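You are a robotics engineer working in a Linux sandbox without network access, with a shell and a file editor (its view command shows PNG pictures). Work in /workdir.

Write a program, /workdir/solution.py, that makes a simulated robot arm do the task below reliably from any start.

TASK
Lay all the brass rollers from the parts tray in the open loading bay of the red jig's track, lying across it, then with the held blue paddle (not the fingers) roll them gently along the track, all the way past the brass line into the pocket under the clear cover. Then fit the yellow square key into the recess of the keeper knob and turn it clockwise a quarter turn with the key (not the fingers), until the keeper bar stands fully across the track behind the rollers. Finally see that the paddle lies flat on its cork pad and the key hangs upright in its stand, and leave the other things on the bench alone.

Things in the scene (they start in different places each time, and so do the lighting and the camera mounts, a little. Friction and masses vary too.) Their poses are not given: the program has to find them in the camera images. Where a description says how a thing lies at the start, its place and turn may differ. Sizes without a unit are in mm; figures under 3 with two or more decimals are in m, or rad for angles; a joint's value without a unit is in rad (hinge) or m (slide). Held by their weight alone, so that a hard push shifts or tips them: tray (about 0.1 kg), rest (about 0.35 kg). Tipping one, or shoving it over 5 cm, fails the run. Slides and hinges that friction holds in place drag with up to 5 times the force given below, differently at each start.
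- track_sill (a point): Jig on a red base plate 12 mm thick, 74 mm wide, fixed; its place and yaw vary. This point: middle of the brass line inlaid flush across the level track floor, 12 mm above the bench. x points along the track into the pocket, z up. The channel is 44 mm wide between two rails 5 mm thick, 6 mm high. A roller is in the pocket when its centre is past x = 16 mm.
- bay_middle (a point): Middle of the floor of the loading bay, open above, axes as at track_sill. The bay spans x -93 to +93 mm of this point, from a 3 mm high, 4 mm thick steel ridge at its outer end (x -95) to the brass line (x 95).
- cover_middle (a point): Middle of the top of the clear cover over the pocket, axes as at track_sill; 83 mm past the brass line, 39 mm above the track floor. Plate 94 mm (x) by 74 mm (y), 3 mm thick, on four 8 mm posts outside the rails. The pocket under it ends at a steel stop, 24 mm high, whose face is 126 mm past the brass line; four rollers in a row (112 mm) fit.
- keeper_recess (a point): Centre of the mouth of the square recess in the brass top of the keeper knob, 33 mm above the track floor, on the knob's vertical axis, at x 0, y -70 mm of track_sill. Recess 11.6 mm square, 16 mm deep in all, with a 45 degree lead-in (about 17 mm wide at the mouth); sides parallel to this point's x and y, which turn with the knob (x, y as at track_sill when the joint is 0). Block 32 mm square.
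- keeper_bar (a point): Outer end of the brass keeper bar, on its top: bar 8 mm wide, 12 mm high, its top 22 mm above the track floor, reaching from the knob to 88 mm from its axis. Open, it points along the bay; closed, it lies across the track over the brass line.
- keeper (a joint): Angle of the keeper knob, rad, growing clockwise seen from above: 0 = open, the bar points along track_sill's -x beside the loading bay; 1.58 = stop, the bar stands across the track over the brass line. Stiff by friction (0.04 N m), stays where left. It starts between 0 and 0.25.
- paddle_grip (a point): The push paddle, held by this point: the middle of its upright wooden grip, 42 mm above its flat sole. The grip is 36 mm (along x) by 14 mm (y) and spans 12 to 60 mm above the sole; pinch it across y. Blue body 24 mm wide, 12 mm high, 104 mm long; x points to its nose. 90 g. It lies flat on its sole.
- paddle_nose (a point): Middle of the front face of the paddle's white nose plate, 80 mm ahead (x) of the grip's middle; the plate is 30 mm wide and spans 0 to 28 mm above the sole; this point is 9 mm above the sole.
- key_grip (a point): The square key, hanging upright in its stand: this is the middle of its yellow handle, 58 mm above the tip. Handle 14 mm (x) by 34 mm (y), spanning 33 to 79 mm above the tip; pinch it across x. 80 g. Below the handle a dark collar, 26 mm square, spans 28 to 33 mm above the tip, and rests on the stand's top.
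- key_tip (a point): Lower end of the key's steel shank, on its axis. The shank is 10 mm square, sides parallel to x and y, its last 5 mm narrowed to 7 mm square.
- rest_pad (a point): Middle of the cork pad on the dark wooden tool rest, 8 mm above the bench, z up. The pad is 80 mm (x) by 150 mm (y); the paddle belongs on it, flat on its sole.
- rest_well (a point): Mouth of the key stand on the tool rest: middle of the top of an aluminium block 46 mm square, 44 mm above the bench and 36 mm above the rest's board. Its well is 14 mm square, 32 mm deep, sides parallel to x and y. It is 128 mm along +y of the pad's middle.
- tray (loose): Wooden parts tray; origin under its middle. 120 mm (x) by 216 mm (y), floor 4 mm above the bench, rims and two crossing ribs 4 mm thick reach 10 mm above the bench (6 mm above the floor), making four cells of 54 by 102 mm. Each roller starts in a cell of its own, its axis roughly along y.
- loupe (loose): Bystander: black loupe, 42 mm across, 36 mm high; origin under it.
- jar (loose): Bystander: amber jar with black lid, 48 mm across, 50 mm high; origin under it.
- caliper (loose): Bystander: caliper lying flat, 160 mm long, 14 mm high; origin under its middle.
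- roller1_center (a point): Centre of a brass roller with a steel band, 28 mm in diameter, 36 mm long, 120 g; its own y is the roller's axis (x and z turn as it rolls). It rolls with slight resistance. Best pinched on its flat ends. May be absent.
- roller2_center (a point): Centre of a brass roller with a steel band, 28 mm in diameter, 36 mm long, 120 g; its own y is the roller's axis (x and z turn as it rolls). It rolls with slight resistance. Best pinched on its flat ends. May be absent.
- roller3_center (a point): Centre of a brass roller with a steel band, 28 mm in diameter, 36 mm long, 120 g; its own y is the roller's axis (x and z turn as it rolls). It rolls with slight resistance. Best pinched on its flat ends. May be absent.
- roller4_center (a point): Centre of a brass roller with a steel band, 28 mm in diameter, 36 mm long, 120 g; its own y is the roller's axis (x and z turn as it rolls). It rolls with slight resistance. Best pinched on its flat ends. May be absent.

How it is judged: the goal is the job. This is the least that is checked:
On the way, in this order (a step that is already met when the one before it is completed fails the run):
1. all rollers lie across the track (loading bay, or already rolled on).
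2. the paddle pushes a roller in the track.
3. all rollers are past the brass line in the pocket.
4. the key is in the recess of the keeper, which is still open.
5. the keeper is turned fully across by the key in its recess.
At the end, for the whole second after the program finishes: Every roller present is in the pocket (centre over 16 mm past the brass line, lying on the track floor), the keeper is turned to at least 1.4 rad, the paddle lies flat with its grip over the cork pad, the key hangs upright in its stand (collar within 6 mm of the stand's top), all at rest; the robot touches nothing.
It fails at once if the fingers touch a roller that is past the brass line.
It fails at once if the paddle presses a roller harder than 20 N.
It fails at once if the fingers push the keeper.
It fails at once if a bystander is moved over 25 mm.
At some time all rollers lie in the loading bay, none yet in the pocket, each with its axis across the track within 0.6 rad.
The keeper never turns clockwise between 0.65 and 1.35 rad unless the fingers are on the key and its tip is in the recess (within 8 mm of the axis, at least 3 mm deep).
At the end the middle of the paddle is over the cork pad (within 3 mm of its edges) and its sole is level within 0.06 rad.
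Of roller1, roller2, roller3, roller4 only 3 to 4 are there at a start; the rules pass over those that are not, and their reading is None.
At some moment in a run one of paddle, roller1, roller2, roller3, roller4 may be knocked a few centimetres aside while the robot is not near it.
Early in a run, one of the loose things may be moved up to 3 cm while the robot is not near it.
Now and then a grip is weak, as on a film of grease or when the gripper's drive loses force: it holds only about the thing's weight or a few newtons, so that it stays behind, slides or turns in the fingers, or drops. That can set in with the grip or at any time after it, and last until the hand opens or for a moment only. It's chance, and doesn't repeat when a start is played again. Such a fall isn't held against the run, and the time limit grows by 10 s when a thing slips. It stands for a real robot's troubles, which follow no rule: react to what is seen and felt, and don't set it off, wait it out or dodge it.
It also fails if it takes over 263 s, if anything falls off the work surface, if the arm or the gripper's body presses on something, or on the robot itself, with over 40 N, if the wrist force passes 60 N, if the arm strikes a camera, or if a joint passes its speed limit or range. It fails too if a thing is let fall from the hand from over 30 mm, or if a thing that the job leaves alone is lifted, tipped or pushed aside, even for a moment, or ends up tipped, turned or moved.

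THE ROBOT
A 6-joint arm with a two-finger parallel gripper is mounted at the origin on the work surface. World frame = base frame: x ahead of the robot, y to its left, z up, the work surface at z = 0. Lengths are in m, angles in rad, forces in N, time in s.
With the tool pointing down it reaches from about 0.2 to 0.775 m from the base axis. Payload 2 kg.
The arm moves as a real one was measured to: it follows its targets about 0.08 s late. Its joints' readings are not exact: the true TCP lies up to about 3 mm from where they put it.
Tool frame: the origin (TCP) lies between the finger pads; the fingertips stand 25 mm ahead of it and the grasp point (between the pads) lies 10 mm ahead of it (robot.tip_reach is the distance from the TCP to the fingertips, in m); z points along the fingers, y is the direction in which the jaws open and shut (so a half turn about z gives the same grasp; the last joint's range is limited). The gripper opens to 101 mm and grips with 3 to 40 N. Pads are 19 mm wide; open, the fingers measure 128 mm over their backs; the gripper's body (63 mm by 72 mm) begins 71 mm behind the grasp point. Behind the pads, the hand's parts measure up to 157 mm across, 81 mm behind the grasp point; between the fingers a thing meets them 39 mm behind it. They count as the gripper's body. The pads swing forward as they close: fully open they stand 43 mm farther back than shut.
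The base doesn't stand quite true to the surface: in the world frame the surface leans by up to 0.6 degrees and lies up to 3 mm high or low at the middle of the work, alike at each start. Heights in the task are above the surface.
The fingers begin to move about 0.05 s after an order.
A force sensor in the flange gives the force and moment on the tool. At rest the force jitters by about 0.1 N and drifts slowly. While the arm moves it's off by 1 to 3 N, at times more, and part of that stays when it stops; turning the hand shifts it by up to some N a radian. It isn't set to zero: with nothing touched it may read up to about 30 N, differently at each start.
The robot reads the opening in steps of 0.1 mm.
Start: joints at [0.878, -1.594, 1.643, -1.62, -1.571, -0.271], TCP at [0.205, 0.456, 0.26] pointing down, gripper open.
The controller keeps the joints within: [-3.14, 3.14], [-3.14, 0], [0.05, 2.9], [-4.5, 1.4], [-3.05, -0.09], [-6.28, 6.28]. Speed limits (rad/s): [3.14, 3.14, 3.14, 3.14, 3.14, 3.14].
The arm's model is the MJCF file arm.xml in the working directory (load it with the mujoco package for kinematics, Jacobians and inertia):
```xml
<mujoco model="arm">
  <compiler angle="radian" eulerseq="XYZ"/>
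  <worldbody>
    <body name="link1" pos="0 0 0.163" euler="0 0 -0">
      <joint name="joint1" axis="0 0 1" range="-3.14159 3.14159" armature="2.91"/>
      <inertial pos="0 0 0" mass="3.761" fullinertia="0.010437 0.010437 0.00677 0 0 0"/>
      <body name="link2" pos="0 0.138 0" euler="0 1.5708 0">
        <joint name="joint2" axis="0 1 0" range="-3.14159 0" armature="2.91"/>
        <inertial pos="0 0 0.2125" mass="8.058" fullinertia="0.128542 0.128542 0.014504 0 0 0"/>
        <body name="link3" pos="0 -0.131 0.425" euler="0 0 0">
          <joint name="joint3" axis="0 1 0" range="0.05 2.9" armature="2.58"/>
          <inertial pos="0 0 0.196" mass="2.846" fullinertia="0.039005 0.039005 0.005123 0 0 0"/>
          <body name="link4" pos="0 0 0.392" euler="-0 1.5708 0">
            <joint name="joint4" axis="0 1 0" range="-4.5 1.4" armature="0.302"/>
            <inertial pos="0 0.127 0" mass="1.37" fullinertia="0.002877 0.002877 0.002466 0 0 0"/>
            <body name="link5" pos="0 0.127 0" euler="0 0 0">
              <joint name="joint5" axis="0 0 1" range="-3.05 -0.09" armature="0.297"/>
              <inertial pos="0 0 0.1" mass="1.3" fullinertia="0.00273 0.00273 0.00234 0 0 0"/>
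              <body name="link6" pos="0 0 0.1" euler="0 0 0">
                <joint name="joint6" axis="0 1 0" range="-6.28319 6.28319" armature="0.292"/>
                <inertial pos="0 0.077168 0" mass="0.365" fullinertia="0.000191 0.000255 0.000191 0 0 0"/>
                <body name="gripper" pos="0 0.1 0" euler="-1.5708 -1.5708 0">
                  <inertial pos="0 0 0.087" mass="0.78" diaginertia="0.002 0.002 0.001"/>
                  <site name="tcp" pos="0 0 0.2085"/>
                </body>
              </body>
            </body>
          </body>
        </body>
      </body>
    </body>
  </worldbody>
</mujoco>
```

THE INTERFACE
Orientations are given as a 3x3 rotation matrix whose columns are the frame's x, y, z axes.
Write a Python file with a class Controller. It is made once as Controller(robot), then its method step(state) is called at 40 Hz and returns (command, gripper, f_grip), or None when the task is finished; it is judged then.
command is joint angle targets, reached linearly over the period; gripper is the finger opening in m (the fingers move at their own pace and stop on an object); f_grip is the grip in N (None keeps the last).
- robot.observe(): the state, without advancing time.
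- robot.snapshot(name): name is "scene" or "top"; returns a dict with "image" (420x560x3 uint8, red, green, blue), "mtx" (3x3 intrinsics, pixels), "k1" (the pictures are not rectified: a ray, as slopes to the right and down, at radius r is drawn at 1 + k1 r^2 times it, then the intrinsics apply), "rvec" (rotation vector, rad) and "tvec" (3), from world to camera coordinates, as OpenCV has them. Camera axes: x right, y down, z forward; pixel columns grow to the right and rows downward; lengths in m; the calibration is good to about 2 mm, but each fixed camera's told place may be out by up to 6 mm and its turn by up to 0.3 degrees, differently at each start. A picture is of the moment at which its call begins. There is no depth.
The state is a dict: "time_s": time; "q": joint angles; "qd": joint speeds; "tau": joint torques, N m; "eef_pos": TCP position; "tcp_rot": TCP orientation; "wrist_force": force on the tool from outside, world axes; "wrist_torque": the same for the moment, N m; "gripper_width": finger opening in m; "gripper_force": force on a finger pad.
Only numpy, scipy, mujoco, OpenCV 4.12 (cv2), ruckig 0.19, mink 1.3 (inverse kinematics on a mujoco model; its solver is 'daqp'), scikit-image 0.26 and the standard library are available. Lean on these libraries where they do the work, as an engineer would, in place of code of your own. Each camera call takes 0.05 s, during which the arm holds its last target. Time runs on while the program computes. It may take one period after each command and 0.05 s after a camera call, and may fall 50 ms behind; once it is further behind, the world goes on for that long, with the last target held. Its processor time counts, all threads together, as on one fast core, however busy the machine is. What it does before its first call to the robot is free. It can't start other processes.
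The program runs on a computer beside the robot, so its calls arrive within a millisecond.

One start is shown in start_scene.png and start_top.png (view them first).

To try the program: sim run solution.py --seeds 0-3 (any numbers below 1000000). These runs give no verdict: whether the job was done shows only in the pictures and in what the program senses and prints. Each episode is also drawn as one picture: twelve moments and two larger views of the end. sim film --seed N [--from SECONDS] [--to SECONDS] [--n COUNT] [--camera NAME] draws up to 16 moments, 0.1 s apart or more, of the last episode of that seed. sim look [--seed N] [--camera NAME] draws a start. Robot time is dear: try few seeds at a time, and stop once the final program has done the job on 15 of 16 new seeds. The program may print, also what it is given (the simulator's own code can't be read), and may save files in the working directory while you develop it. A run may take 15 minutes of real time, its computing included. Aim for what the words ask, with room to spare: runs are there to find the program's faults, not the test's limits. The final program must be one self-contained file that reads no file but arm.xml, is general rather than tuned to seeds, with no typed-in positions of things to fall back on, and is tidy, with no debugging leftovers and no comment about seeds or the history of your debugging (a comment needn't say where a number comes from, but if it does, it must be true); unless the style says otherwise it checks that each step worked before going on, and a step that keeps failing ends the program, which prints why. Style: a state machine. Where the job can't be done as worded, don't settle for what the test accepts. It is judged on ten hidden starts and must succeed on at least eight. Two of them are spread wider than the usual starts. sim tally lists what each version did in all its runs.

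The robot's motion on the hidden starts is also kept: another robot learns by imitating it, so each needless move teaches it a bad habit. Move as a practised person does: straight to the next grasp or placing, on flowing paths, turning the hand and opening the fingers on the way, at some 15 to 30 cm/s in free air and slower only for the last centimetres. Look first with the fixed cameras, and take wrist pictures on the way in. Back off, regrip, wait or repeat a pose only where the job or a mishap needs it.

```bash
cd /workdir; ls -la; cat arm.xml | head -5; sim --help; nproc; python -V
```

View /workdir/start_scene.png

View /workdir/start_top.png

```text
total 636
drwxr-xr-x  3 agent agent   4096 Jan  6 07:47 .
drwxr-xr-x 23 root  root    4096 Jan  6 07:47 ..
-rw-r--r--  1 agent agent   1909 Jan  1  1970 arm.xml
drwxr-xr-x  2 agent agent   4096 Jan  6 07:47 pics
-rw-r--r--  1 agent agent 338811 Jan  1  1970 start_scene.png
-rw-r--r--  1 agent agent 294458 Jan  1  1970 start_top.png
<mujoco model="arm">
  <compiler angle="radian" eulerseq="XYZ"/>
  <worldbody>
    <body name="link1" pos="0 0 0.163" euler="0 0 -0">
      <joint name="joint1" axis="0 0 1" range="-3.14159 3.14159" armature="2.91"/>
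usage: sim [-h] {run,look,film,tally} ...

positional arguments:
  {run,look,film,tally}

options:
  -h, --help            show this help message and exit
4
Python 3.13.15
```

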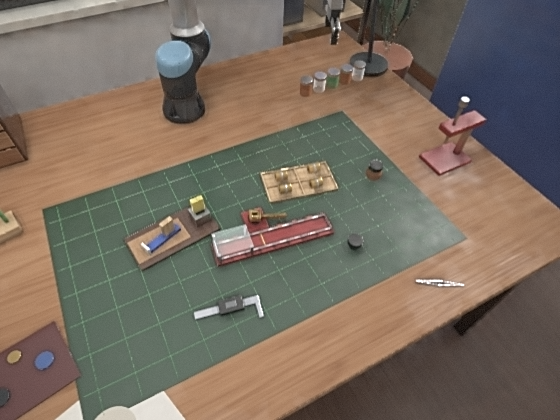

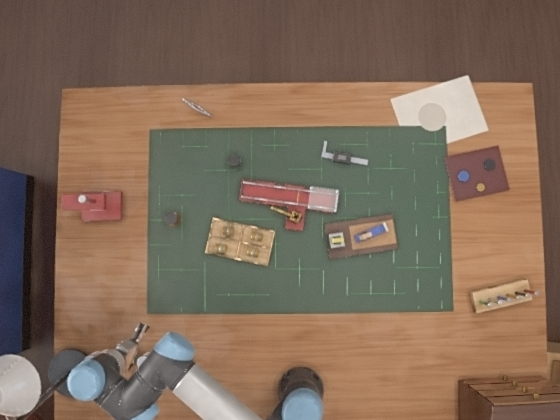

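```bash
cd /workdir; ls pics; for c in run look film tally; do sim $c --help; done; python -c "
import cv2
a=cv2.imread('start_top.png');b=cv2.imread('start_scene.png');print(a.shape)
cv2.imwrite('/tmp/a.png',cv2.resize(a[130:290,190:410],None,fx=6,fy=6,interpolation=cv2.INTER_CUBIC))
cv2.imwrite('/tmp/b.png',cv2.resize(b[145:305,115:355],None,fx=6,fy=6,interpolation=cv2.INTER_CUBIC))
"; pip list 2>/dev/null
```

View /tmp/a.png

View /tmp/b.png

```text
usage: sim run [-h] [--seeds SEEDS] [--film] program

positional arguments:
  program

options:
  -h, --help     show this help message and exit
  --seeds SEEDS
  --film
usage: sim look [-h] [--seed SEED] [--camera CAMERA]

options:
  -h, --help       show this help message and exit
  --seed SEED
  --camera CAMERA
usage: sim film [-h] [--seed SEED] [--from START] [--to STOP] [--n N]
                [--camera CAMERA]

options:
  -h, --help       show this help message and exit
  --seed SEED
  --from START
  --to STOP
  --n N
  --camera CAMERA
usage: sim tally [-h] [program]

positional arguments:
  program

options:
  -h, --help  show this help message and exit
(420, 560, 3)
```

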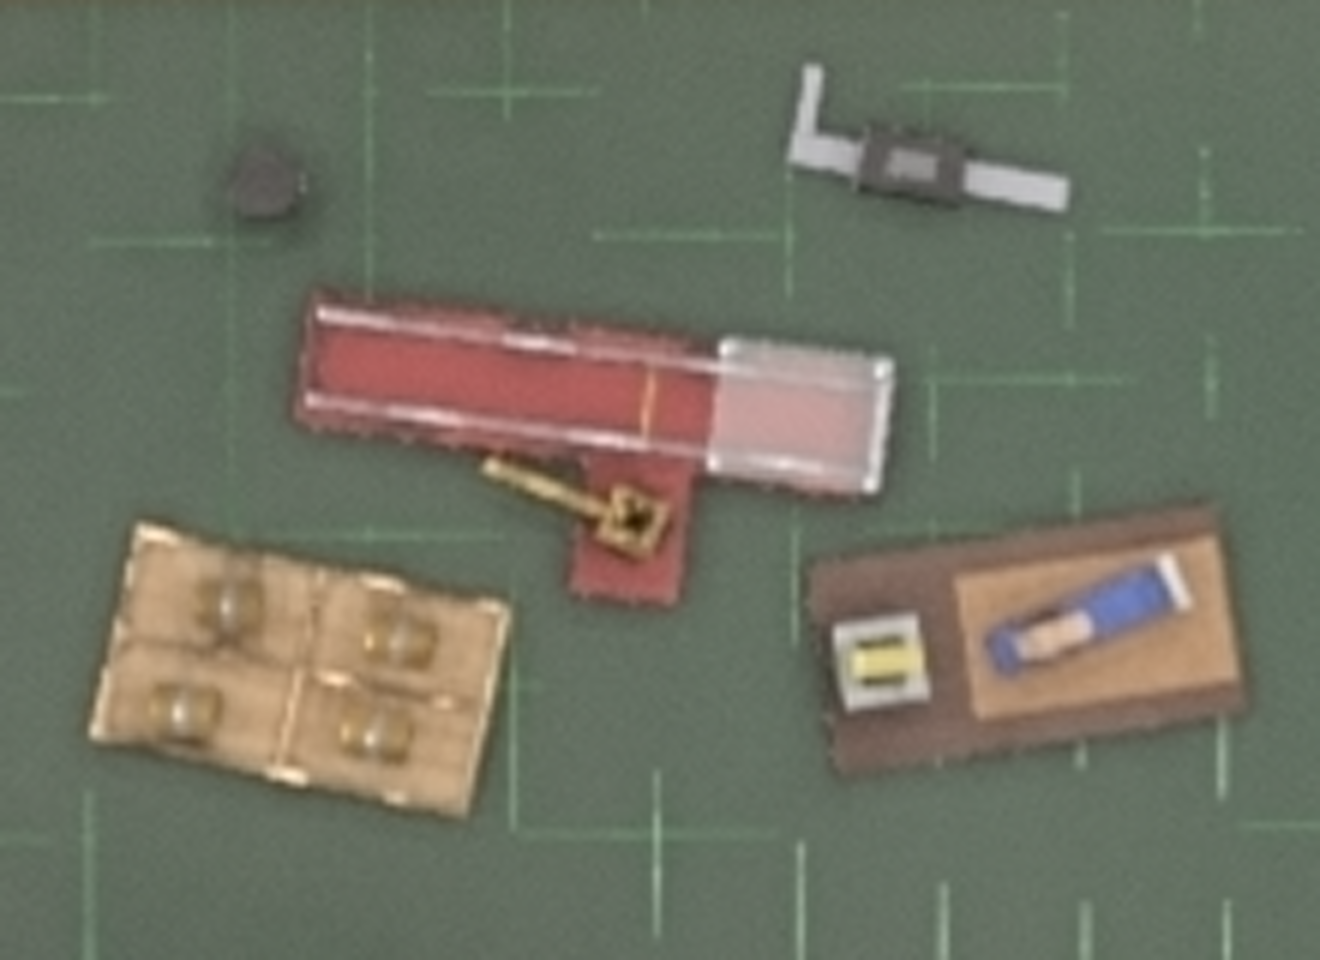

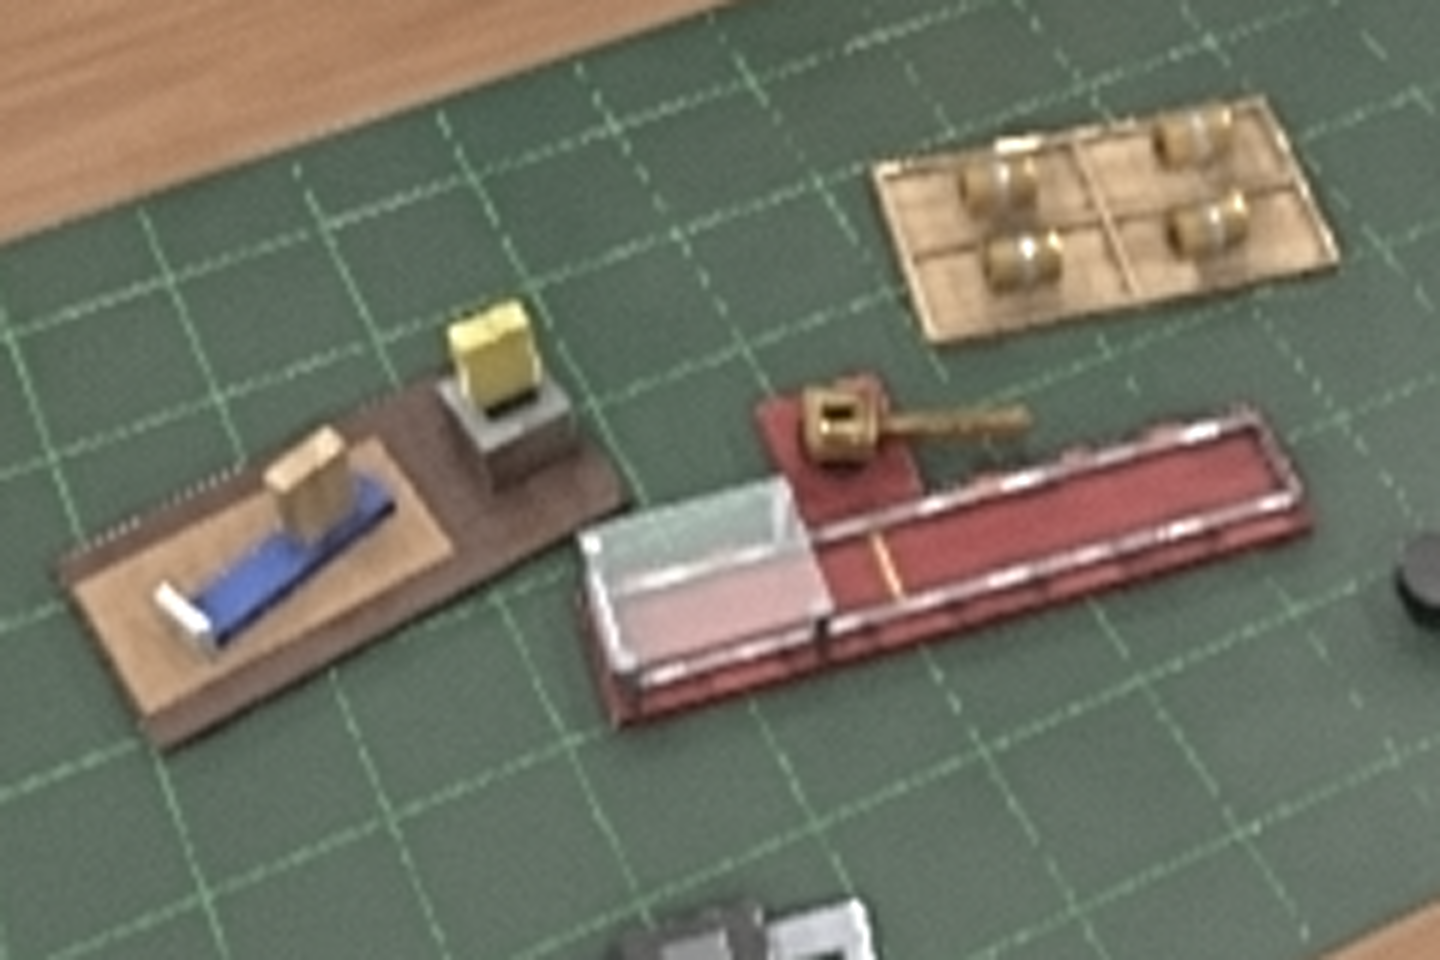

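```bash
cd /workdir; mkdir -p dev data; cat > dev/cap.py <<'E'
import numpy as np, pickle, time
class Controller:
    def __init__(s, robot):
        s.r=robot
    def step(s, st):
        d={'st':st}
        for n in ('top','scene'):
            d[n]=[s.r.snapshot(n) for _ in range(3)]
        print([a for a in dir(s.r) if not a.startswith('_')], s.r.tip_reach)
        for n in ('top','scene'):
            print(n,{k:np.round(v,4).tolist() for k,v in d[n][0].items() if k!='image'})
        print(st)
        pickle.dump(d,open('data/cap_%d.pkl'%time.time_ns(),'wb'))
        return None
E
time sim run dev/cap.py --seeds 0-1; ls data pics
```

```text
seed 0: ran (1.6 s)
  peaks (forces smoothed over 0.04 s; joint_speed as a share of its limit): {'wrist_N': 0.02, 'joint_speed': 0.0}
  printed:
    ['IKError', 'observe', 'snapshot', 'tip_reach'] 0.025
    top {'mtx': [[448.6704, 0.0, 277.56], [0.0, 448.6704, 205.1755], [0.0, 0.0, 1.0]], 'k1': -0.0859, 'rvec': [2.1729, -2.1884, 0.0979], 'tvec': [0.0583, 0.6054, 1.4711]}
    scene {'mtx': [[391.0776, 0.0, 277.4562], [0.0, 391.0776, 213.0792], [0.0, 0.0, 1.0]], 'k1': -0.0057, 'rvec': [2.1715, 1.2954, -0.4571], 'tvec': [-0.3396, -0.3383, 1.4444]}
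    {'time_s': 0.0, 'q': array([ 0.877692, -1.5939  ,  1.643412, -1.6203  , -1.5708  , -0.271308]), 'qd': array([ 0.0010903 , -0.00028985, -0.00267175, -0.00061042, -0.00223228,
           -0.00010126]), 'tau': array([-1.93431615e-01, -2.10021397e+01, -2.25273206e+01, -2.44109046e+00,
           -1.71687681e-02,  1.14761955e-02]), 'eef_pos': array([0.20469023, 0.45617036, 0.25998797]), 'tcp_rot': array([[ 4.09400000e-01,  9.12354997e-01, -2.49455216e-06],
           [ 9.12354996e-01, -4.09400000e-01, -8.75243729e-06],
           [-9.00659955e-06,  1.30733070e-06, -1.00000000e+00]]), 'wrist_force': array([  4.5093156,   8.1884152, -13.6850718]), 'wrist_torque': array([ 0.19654418, -0.25558838, -0.0875651 ]), 'gripper_force': 0.0, 'gripper_width': 0.10073900000000001}
seed 1: ran (1.6 s)
  peaks (forces smoothed over 0.04 s; joint_speed as a share of its limit): {'wrist_N': 0.02, 'joint_speed': 0.0}
  printed:
    ['IKError', 'observe', 'snapshot', 'tip_reach'] 0.025
    top {'mtx': [[448.6704, 0.0, 277.56], [0.0, 448.6704, 205.1755], [0.0, 0.0, 1.0]], 'k1': -0.0859, 'rvec': [2.1529, -2.1966, 0.1011], 'tvec': [0.082, 0.5998, 1.4891]}
    scene {'mtx': [[391.0776, 0.0, 277.4562], [0.0, 391.0776, 213.0792], [0.0, 0.0, 1.0]], 'k1': -0.0057, 'rvec': [2.1627, 1.2434, -0.4556], 'tvec': [-0.3644, -0.3207, 1.4243]}
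    {'time_s': 0.0, 'q': array([ 0.877704, -1.5939  ,  1.6434  , -1.6203  , -1.5708  , -0.271296]), 'qd': array([-0.00035505,  0.00072902, -0.00236349,  0.00017247,  0.00178968,
            0.00172244]), 'tau': array([-1.87224169e-01, -2.10396761e+01, -2.25131531e+01, -2.43683942e+00,
            1.44629963e-02,  2.66827410e-02]), 'eef_pos': array([0.20468727, 0.45617584, 0.25999387]), 'tcp_rot': array([[ 4.09400000e-01,  9.12354996e-01,  5.17258182e-06],
           [ 9.12354997e-01, -4.09400000e-01,  4.78820174e-07],
           [ 2.55450898e-06,  4.52320189e-06, -1.00000000e+00]]), 'wrist_force': array([ 1.08719597, -8.14741154, -3.53808557]), 'wrist_torque': array([-0.08113045,  0.03634892, -0.09949399]), 'gripper_force': 0.0, 'gripper_width': 0.10073900000000001}
2 run
data:
cap_1799221733427302544.pkl
cap_1799221733519029540.pkl

pics:

real	0m3.261s
user	0m0.022s
sys	0m0.009s
```

```bash
cd /workdir; sed -i '/print/d;/for n in (.top.,.scene.):$/{x;s/^/x/;/xx/{x;d};x}' dev/cap.py; cat dev/cap.py; sim run dev/cap.py --seeds 2-23 | tail -3; ls data | wc -l; sim look --seed 0; sim look --seed 0 --camera top;  sim look --seed 0 --camera xx; ls pics; sim tally
```

```text
import numpy as np, pickle, time
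class Controller:
    def __init__(s, robot):
        s.r=robot
    def step(s, st):
        d={'st':st}
        for n in ('top','scene'):
            d[n]=[s.r.snapshot(n) for _ in range(3)]
        pickle.dump(d,open('data/cap_%d.pkl'%time.time_ns(),'wb'))
        return None
seed 23: ran (1.6 s)
  peaks (forces smoothed over 0.04 s; joint_speed as a share of its limit): {'wrist_N': 0.02, 'joint_speed': 0.0}
22 run
24
picture: /workdir/pics/look_1.png
picture: /workdir/pics/look_2.png
look_1.png
look_2.png
version 1, dev/cap.py: 2 runs, on seeds 0-1; peak wrist force 0 N, highest fall 0 mm, largest shift of a thing to be left alone 0 mm
version 2, dev/cap.py: 22 runs, on seeds 2-23; peak wrist force 0 N, highest fall 0 mm, largest shift of a thing to be left alone 0 mm
The program as it stands hasn't run.
refused: cameras: scene, top
```

```bash
cd /workdir; cat > dev/mont.py <<'E'
import pickle,glob,cv2,numpy as np
fs=sorted(glob.glob('data/cap_*'))
D=[pickle.load(open(f,'rb')) for f in fs]
for n,(sl) in (('top',np.s_[100:330,130:470]),('scene',np.s_[110:360,70:430])):
  for h in (0,1):
    ims=[cv2.resize(d[n][0]['image'][sl][...,::-1],None,fx=1.5,fy=1.5) for d in D[12*h:12*h+12]]
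    cv2.imwrite(f'/tmp/m_{n}{h}.png',np.vstack([np.hstack(ims[i*3:i*3+3]) for i in range(4)]))
for d in D:
  for n in ('top','scene'):
    s=d[n][0];R=cv2.Rodrigues(np.array(s['rvec']))[0];print(n,np.round(-R.T@s['tvec'],3),np.round(s['mtx'][0,0],1),s['k1'],np.std(s['image'].astype(float)-d[n][1]['image']).round(2),end=' ')
  print()
E
python dev/mont.py; python -c "
import cv2;print(cv2.imread('/workdir/pics/look_1.png').shape)"
```

View /tmp/m_top0.png

View /tmp/m_top1.png

View /tmp/m_scene0.png

View /workdir/pics/look_1.png

```text
top [0.462 0.073 1.538] 448.7 -0.08587656772192173 2.25 scene [ 1.19  -0.271  0.88 ] 391.1 -0.005737266640130865 2.6 
top [0.48  0.062 1.517] 448.7 -0.08587656772192173 2.38 scene [ 1.188 -0.25   0.918] 391.1 -0.005737266640130865 2.94 
top [0.474 0.09  1.543] 448.7 -0.08587656772192173 2.54 scene [ 1.207 -0.244  0.904] 391.1 -0.005737266640130865 2.8 
top [0.487 0.073 1.544] 448.7 -0.08587656772192173 2.27 scene [ 1.206 -0.259  0.905] 391.1 -0.005737266640130865 2.72 
top [0.463 0.06  1.541] 448.7 -0.08587656772192173 2.41 scene [ 1.204 -0.234  0.905] 391.1 -0.005737266640130865 2.9 
top [0.472 0.085 1.529] 448.7 -0.08587656772192173 2.42 scene [ 1.194 -0.262  0.904] 391.1 -0.005737266640130865 2.79 
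top [0.459 0.063 1.522] 448.7 -0.08587656772192173 2.51 scene [ 1.182 -0.267  0.879] 391.1 -0.005737266640130865 3.0 
top [0.499 0.059 1.531] 448.7 -0.08587656772192173 2.4 scene [ 1.189 -0.255  0.911] 391.1 -0.005737266640130865 2.95 
top [0.494 0.081 1.533] 448.7 -0.08587656772192173 2.67 scene [ 1.221 -0.251  0.879] 391.1 -0.005737266640130865 2.76 
top [0.473 0.072 1.542] 448.7 -0.08587656772192173 2.32 scene [ 1.195 -0.243  0.891] 391.1 -0.005737266640130865 2.7 
top [0.499 0.063 1.548] 448.7 -0.08587656772192173 2.59 scene [ 1.191 -0.245  0.902] 391.1 -0.005737266640130865 2.8 
top [0.482 0.079 1.531] 448.7 -0.08587656772192173 2.25 scene [ 1.194 -0.244  0.914] 391.1 -0.005737266640130865 2.73 
top [0.469 0.065 1.548] 448.7 -0.08587656772192173 2.34 scene [ 1.182 -0.233  0.903] 391.1 -0.005737266640130865 2.7 
top [0.497 0.07  1.544] 448.7 -0.08587656772192173 2.44 scene [ 1.212 -0.249  0.908] 391.1 -0.005737266640130865 2.92 
top [0.473 0.05  1.54 ] 448.7 -0.08587656772192173 2.19 scene [ 1.212 -0.253  0.891] 391.1 -0.005737266640130865 2.74 
top [0.47  0.077 1.543] 448.7 -0.08587656772192173 2.23 scene [ 1.189 -0.274  0.89 ] 391.1 -0.005737266640130865 2.76 
top [0.493 0.072 1.535] 448.7 -0.08587656772192173 2.5 scene [ 1.206 -0.26   0.897] 391.1 -0.005737266640130865 2.69 
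top [0.5   0.085 1.528] 448.7 -0.08587656772192173 2.4 scene [ 1.2   -0.265  0.903] 391.1 -0.005737266640130865 3.15 
top [0.483 0.056 1.541] 448.7 -0.08587656772192173 2.51 scene [ 1.2   -0.246  0.884] 391.1 -0.005737266640130865 2.81 
top [0.495 0.09  1.544] 448.7 -0.08587656772192173 2.75 scene [ 1.2   -0.265  0.92 ] 391.1 -0.005737266640130865 2.88 
top [0.496 0.065 1.537] 448.7 -0.08587656772192173 2.54 scene [ 1.216 -0.256  0.894] 391.1 -0.005737266640130865 3.07 
top [0.494 0.089 1.527] 448.7 -0.08587656772192173 2.31 scene [ 1.189 -0.269  0.919] 391.1 -0.005737266640130865 3.04 
top [0.467 0.061 1.515] 448.7 -0.08587656772192173 2.24 scene [ 1.2   -0.234  0.912] 391.1 -0.005737266640130865 2.81 
top [0.485 0.076 1.551] 448.7 -0.08587656772192173 2.38 scene [ 1.194 -0.246  0.894] 391.1 -0.005737266640130865 2.96 
(420, 560, 3)
```

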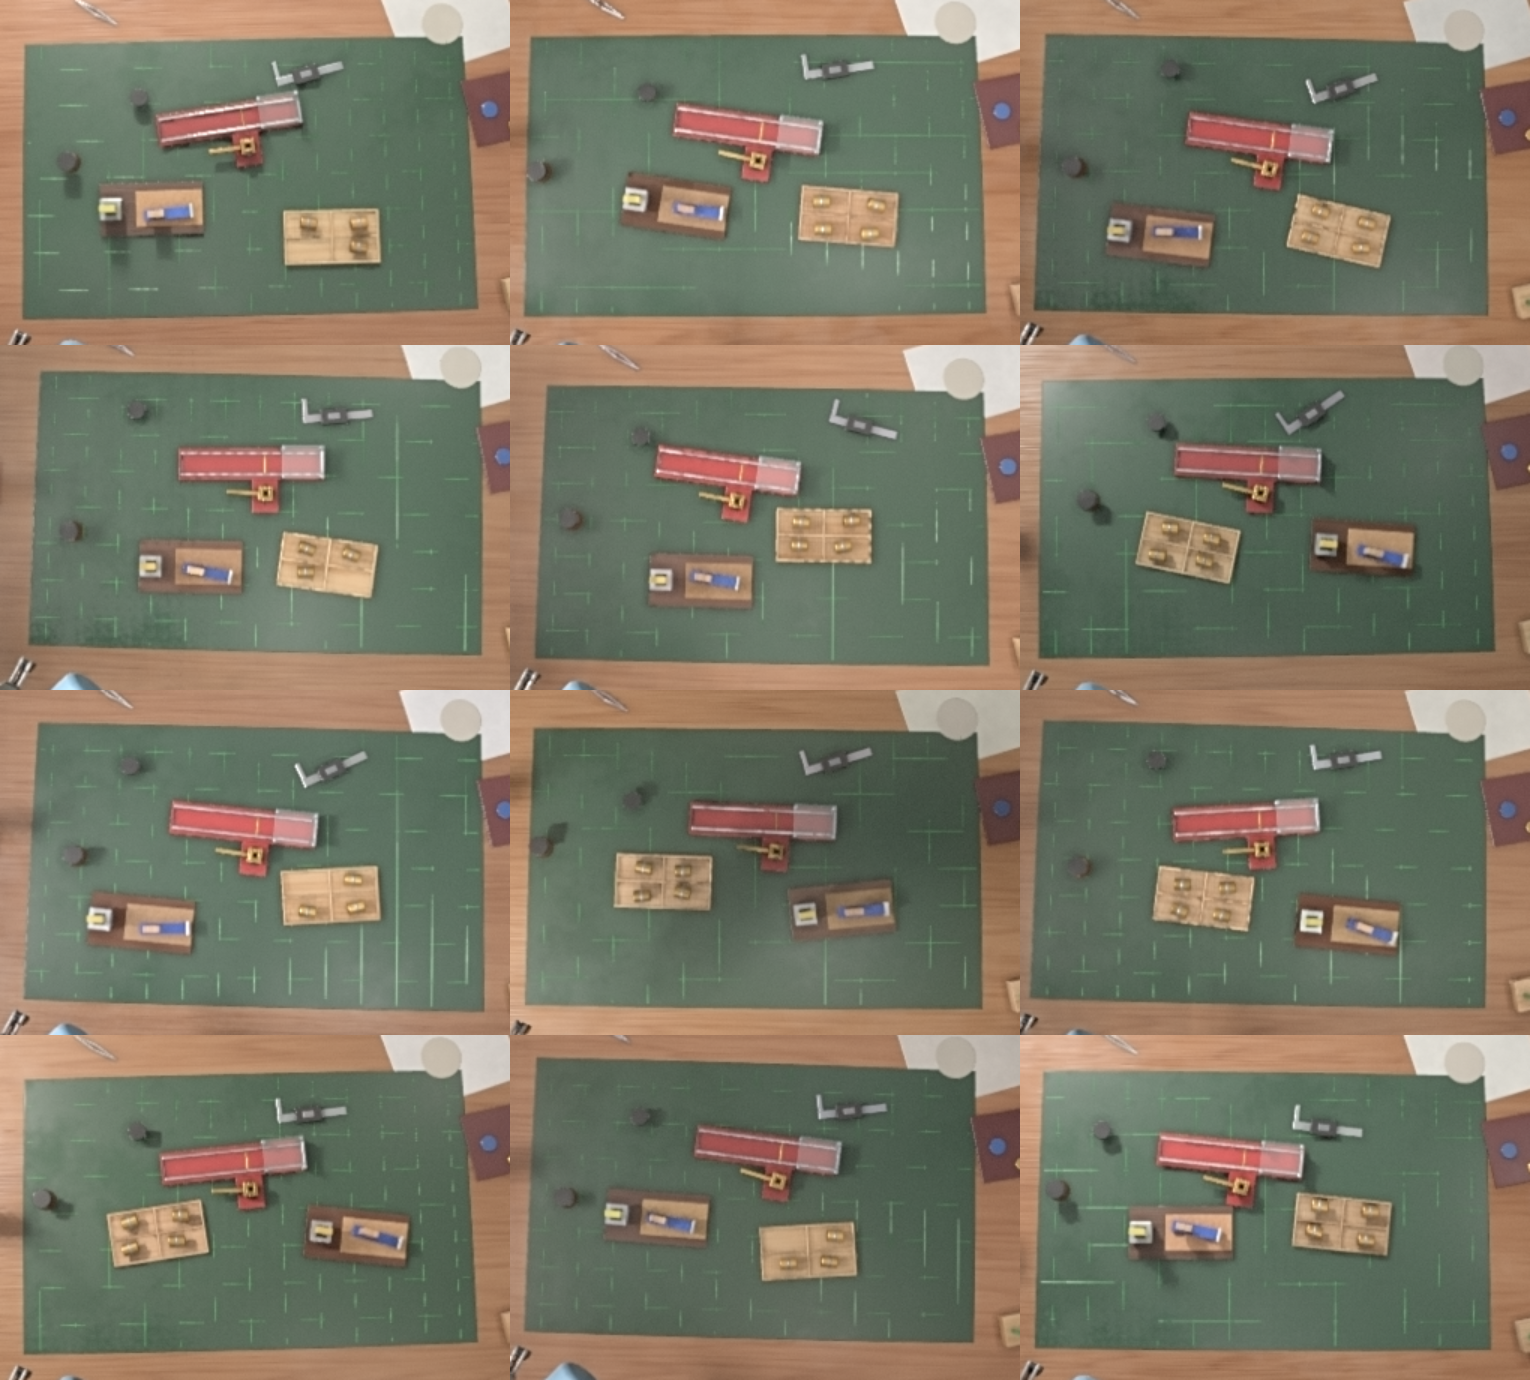

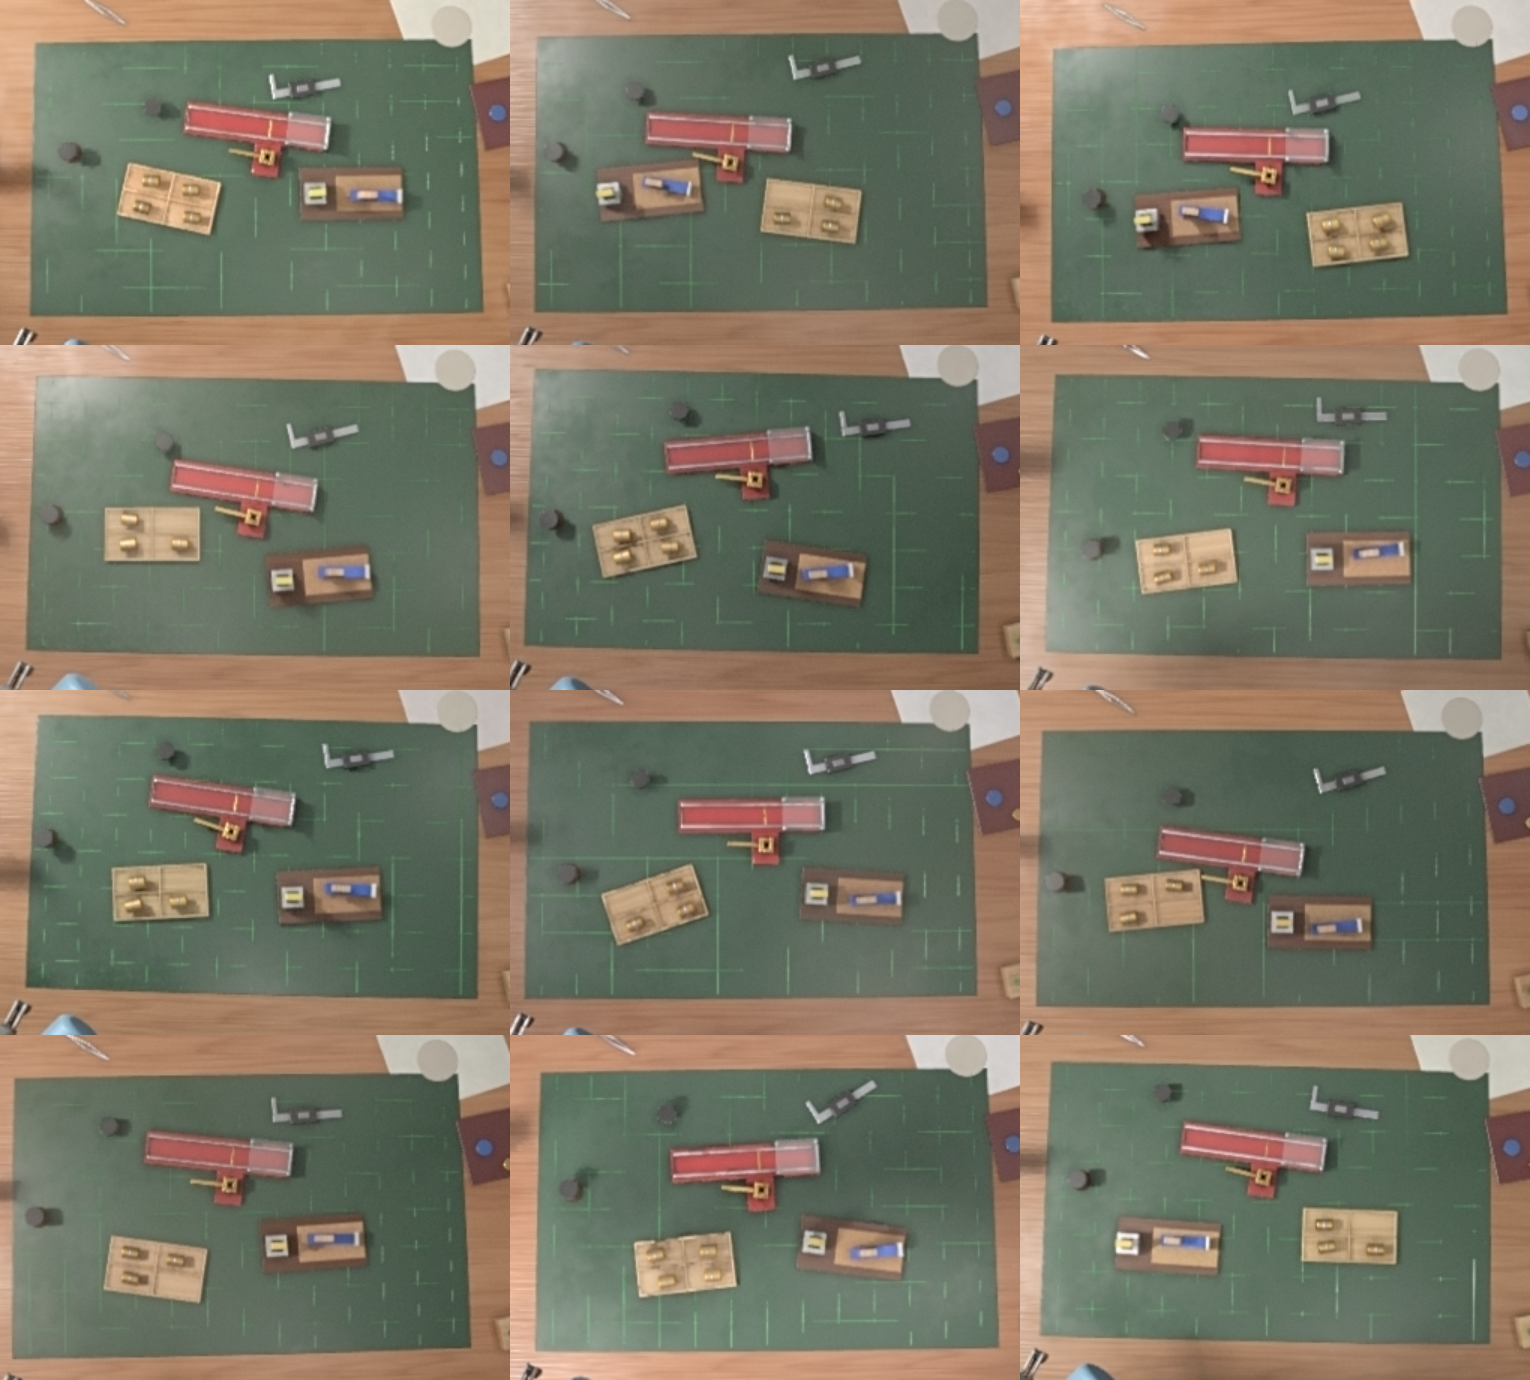

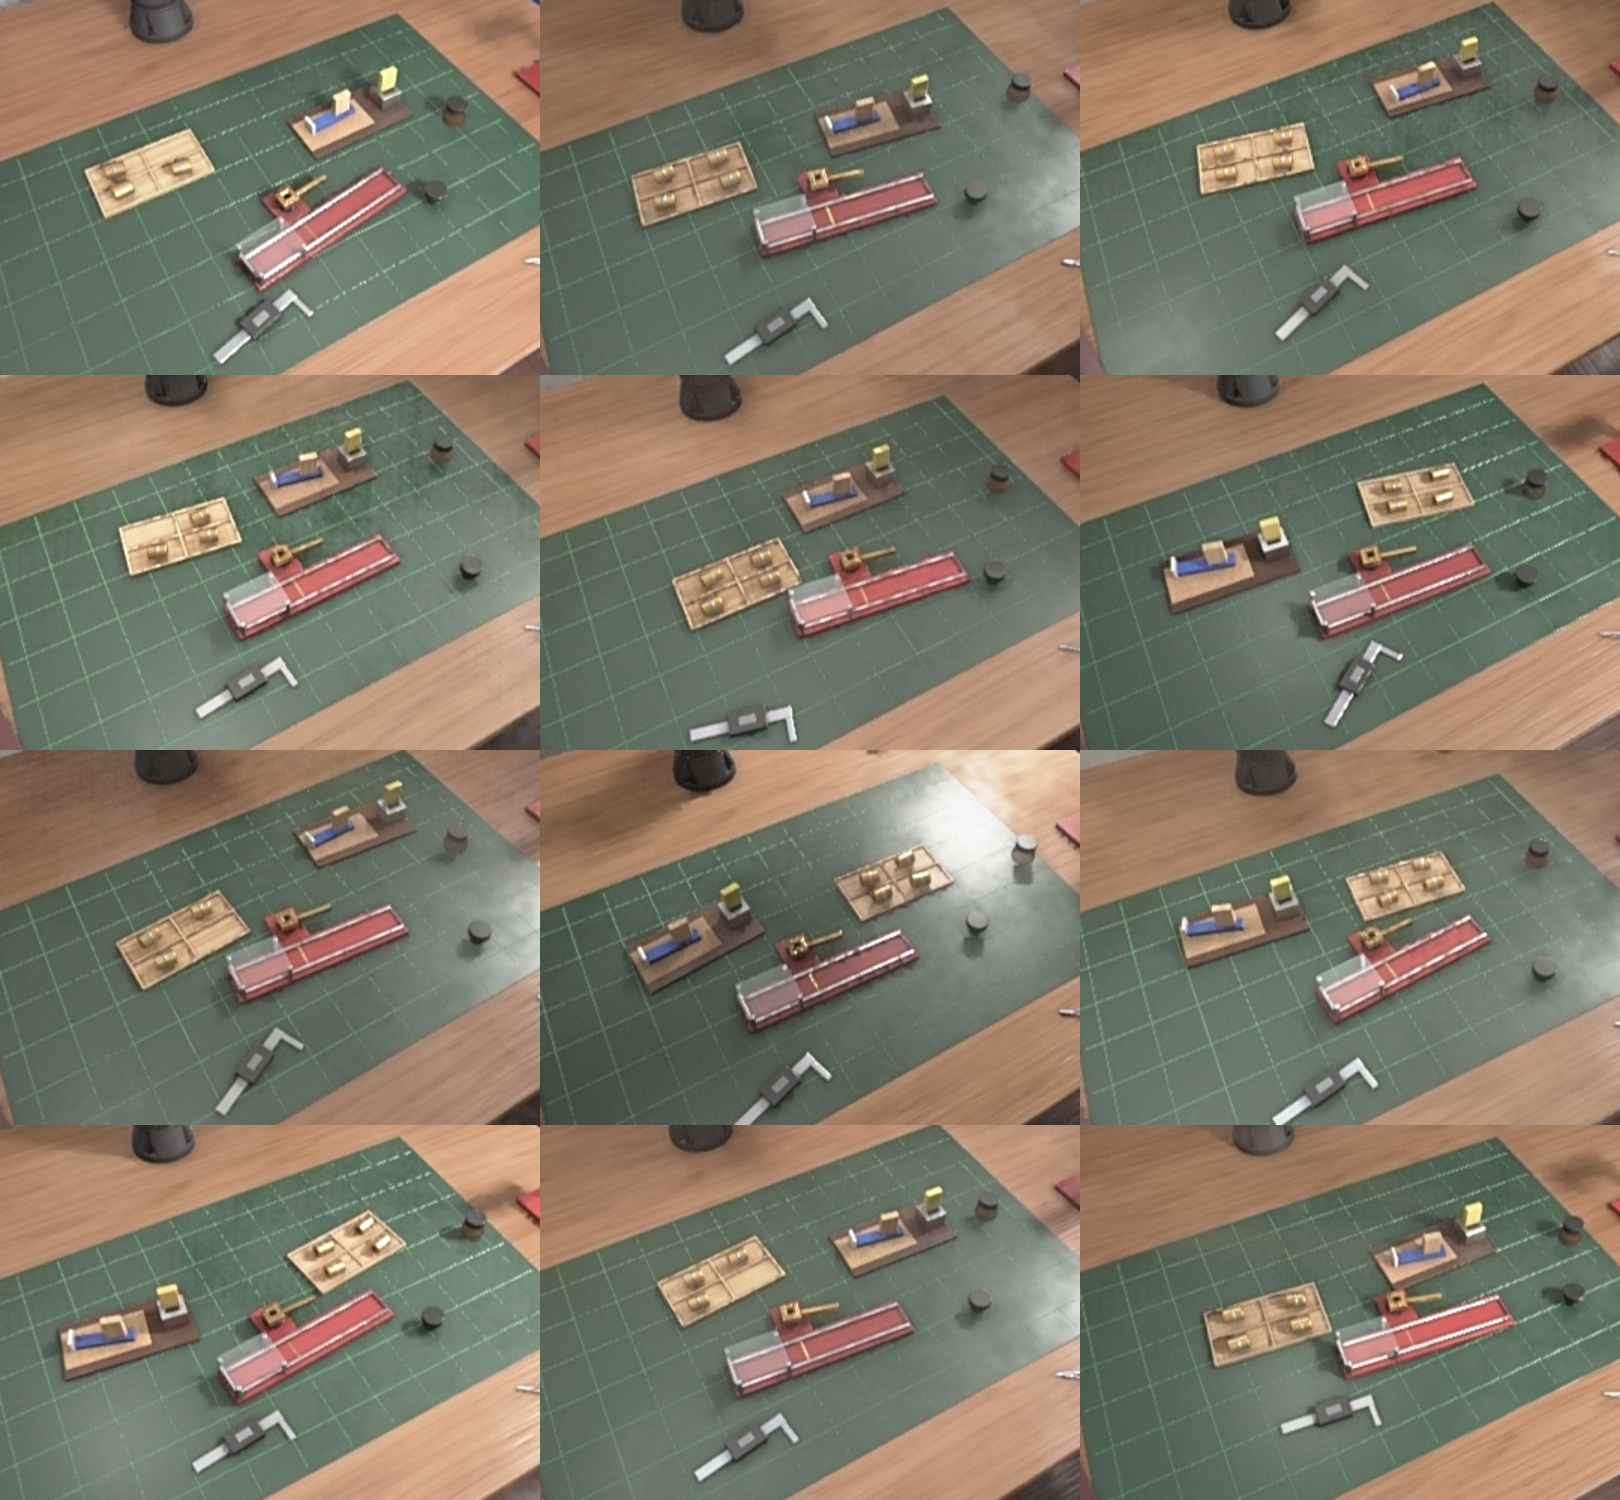

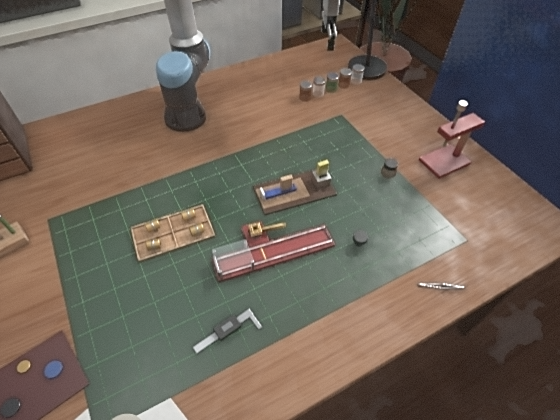

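```bash
cd /workdir; cat > dev/explore.py <<'E'
import numpy as np, pickle, time, mujoco
from scipy.spatial.transform import Rotation as Rot
def down(p): return np.array([[np.cos(p),np.sin(p),0],[np.sin(p),-np.cos(p),0],[0,0,-1.]])
class Controller:
    def __init__(s, robot):
        s.r=robot; s.m=mujoco.MjModel.from_xml_path('arm.xml'); s.d=mujoco.MjData(s.m); s.g=s.run(); s.w=0.1; s.log=[]; s.shots=[]
    def ik(s,p,R):
        q=s.q.copy(); J=np.zeros((6,6))
        for i in range(5):
            s.d.qpos[:]=q; mujoco.mj_kinematics(s.m,s.d); mujoco.mj_comPos(s.m,s.d)
            mujoco.mj_jacSite(s.m,s.d,J[:3],J[3:],0)
            e=np.r_[p-s.d.site_xpos[0],Rot.from_matrix(R@s.d.site_xmat[0].reshape(3,3).T).as_rotvec()]
            q+=np.linalg.solve(J,e)
        return q
    def go(s,x):
        x=np.array(x,float);a=s.x.copy();T=max(np.linalg.norm((x-a)[:3])/0.2,abs(x-a)[3]/1.2,0.5);n=int(T*40)
        for i in range(1,n+1):
            u=i/n;s.x=a+(x-a)*u**3*(10-15*u+6*u*u);yield
    def wait(s,n):
        for i in range(n): yield
    def shot(s):
        yield from s.wait(10)
        s.shots.append({'st':s.st,'top':s.r.snapshot('top'),'scene':s.r.snapshot('scene')})
    def touch(s,x,y,yaw,w,z0):
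        s.w=w
        yield from s.go([x,y,z0,yaw]); yield from s.wait(12)
        f0=s.st['wrist_force'].copy()
        while s.x[2]>-0.03:
            s.x[2]-=0.01/40; yield
            if s.st['wrist_force'][2]-f0[2]>4: break
        print('touch',x,y,'w',s.st['gripper_width'],'z',s.st['eef_pos'][2].round(5),(s.st['wrist_force']-f0).round(1))
        yield from s.wait(8)
        print('   held',s.st['eef_pos'][2].round(5),s.x[2].round(5),(s.st['wrist_force']-f0).round(1))
        yield from s.go([x,y,z0,yaw])
    def run(s):
        yield from s.shot()
        for x,y,z,yaw,w in [(.4,.25,.16,1.57,.06),(.4,.2,.14,0,.06),(.56,.1,.12,1.57,.036),(.56,.1,.12,0.8,.1),(.5,-.05,.14,0,.014),(.4,-.2,.14,1.57,.036),(.4,-.2,.14,0.,.036),(.6,-.4,.12,1.2,.06)]:
            s.w=w
            yield from s.go([x,y,z,yaw]); yield from s.shot()
        for w,z0 in [(0,.035),(.014,.034),(.036,.03),(.06,.025),(.08,.015),(.1,0.0)]:
            yield from s.touch(.6,-.4,1.2,w,z0)
            yield from s.shot()
        yield from s.go([.6,-.4,.12,1.2])
        for x,y in [(.3,-.42),(.23,0),(.25,.3),(.7,.3)]:
            s.w=.036
            yield from s.go([x,y,.15,1.2]); yield from s.touch(x,y,1.2,.036,.034); yield from s.shot(); yield from s.go([x,y,.15,1.2])
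        pickle.dump((s.shots,s.log),open('data/exp_%d.pkl'%time.time_ns(),'wb'))
    def step(s, st):
        s.st=st
        if not s.log: s.q=st['q'].copy(); s.x=np.r_[st['eef_pos'],np.arctan2(st['tcp_rot'][1,0],st['tcp_rot'][0,0])]
        s.log.append((st,s.x.copy(),s.w))
        try: next(s.g)
        except StopIteration: return None
        s.q=s.ik(s.x[:3],down(s.x[3]))
        return s.q,s.w,20
E
time sim run dev/explore.py --seeds 1-2; ls pics data/exp*
```

```text
seed 1: ran (55.38 s, 0.08 s of it while the program computed)
  peaks (forces smoothed over 0.04 s; joint_speed as a share of its limit): {'wrist_N': 34.94, 'joint_speed': 0.89}
  printed:
    touch 0.6 -0.4 w 0.0 z 0.02532 [-2.2  1.8  4.7]
       held 0.0253 0.0245 [-3.7  3.1  8.9]
    touch 0.6 -0.4 w 0.014017000000000002 z 0.02446 [-0.4  1.7  7.9]
       held 0.02445 0.02375 [-2.   2.9  8.7]
    touch 0.6 -0.4 w 0.036025 z 0.02121 [-1.2  2.4  7.6]
       held 0.02117 0.0205 [-3.2  3.1  7.5]
    touch 0.6 -0.4 w 0.059998 z 0.01428 [-1.1  2.3  6.6]
       held 0.01423 0.0135 [-2.6  3.1  9.4]
    touch 0.6 -0.4 w 0.080041 z 0.00446 [-0.5  1.1  6.2]
       held 0.00441 0.00375 [-2.3  2.6  7.7]
    touch 0.6 -0.4 w 0.100084 z -0.01598 [-1.3  1.5  6.4]
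       held -0.01603 -0.01675 [-3.2  2.5  9.5]
    touch 0.3 -0.42 w 0.036025 z 0.0235 [ 0.2  3.4 10.9]
       held 0.02343 0.02275 [-1.4  6.7 17.2]
    touch 0.23 0 w 0.036156 z 0.02302 [-3.3  3.3 17.9]
       held 0.0229 0.02225 [-9.1  7.7 33.4]
    touch 0.25 0.3 w 0.036025 z 0.02146 [-2.8 -2.9 12.8]
       held 0.02135 0.02075 [-8.8 -7.9 26.8]
    touch 0.7 0.3 w 0.036025 z 0.01797 [-1.1 -0.5  6.3]
       held 0.01795 0.01725 [-3.3 -1.1  6.9]
seed 2: ran (55.38 s, 0.08 s of it while the program computed)
  peaks (forces smoothed over 0.04 s; joint_speed as a share of its limit): {'wrist_N': 34.94, 'joint_speed': 0.89}
  printed:
    touch 0.6 -0.4 w 0.0 z 0.02531 [-1.5  2.2  5.4]
       held 0.0253 0.0245 [-3.   3.4  9.8]
    touch 0.6 -0.4 w 0.014017000000000002 z 0.02448 [-1.4  1.4  7.7]
       held 0.02446 0.02375 [-2.7  2.3  8.1]
    touch 0.6 -0.4 w 0.036025 z 0.0212 [-0.9  0.7  7.3]
       held 0.02117 0.0205 [-2.6  1.9  7.8]
    touch 0.6 -0.4 w 0.059998 z 0.01427 [-1.6  2.1  6.7]
       held 0.01423 0.0135 [-3.3  3.4  9.6]
    touch 0.6 -0.4 w 0.080041 z 0.00445 [-0.1  0.9  6.7]
       held 0.00439 0.00375 [-2.1  2.5  8.4]
    touch 0.6 -0.4 w 0.100084 z -0.01597 [-1.5  1.5  6.5]
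       held -0.01604 -0.01675 [-3.5  2.6  9.7]
    touch 0.3 -0.42 w 0.036025 z 0.02349 [-0.4  3.5 10.8]
       held 0.02343 0.02275 [-1.9  6.8 16.9]
    touch 0.23 0 w 0.036156 z 0.02303 [-3.4  4.2 17.1]
       held 0.0229 0.02225 [-9.3  8.5 32.6]
    touch 0.25 0.3 w 0.036025 z 0.02147 [-2.1 -2.9 12.1]
       held 0.02135 0.02075 [-7.3 -8.3 26.5]
    touch 0.7 0.3 w 0.036025 z 0.01797 [-1.3 -0.8  7.5]
       held 0.01795 0.01725 [-3.5 -1.2  7.6]
seed 1 drawn, picture: /workdir/pics/film_26_1.png
seed 2 drawn, picture: /workdir/pics/film_26_2.png
2 run
data/exp_1799221905723427230.pkl
data/exp_1799221905757809645.pkl

pics:
film_26_1.png
film_26_2.png
look_1.png
look_2.png

real	0m37.112s
user	0m0.016s
sys	0m0.011s
```

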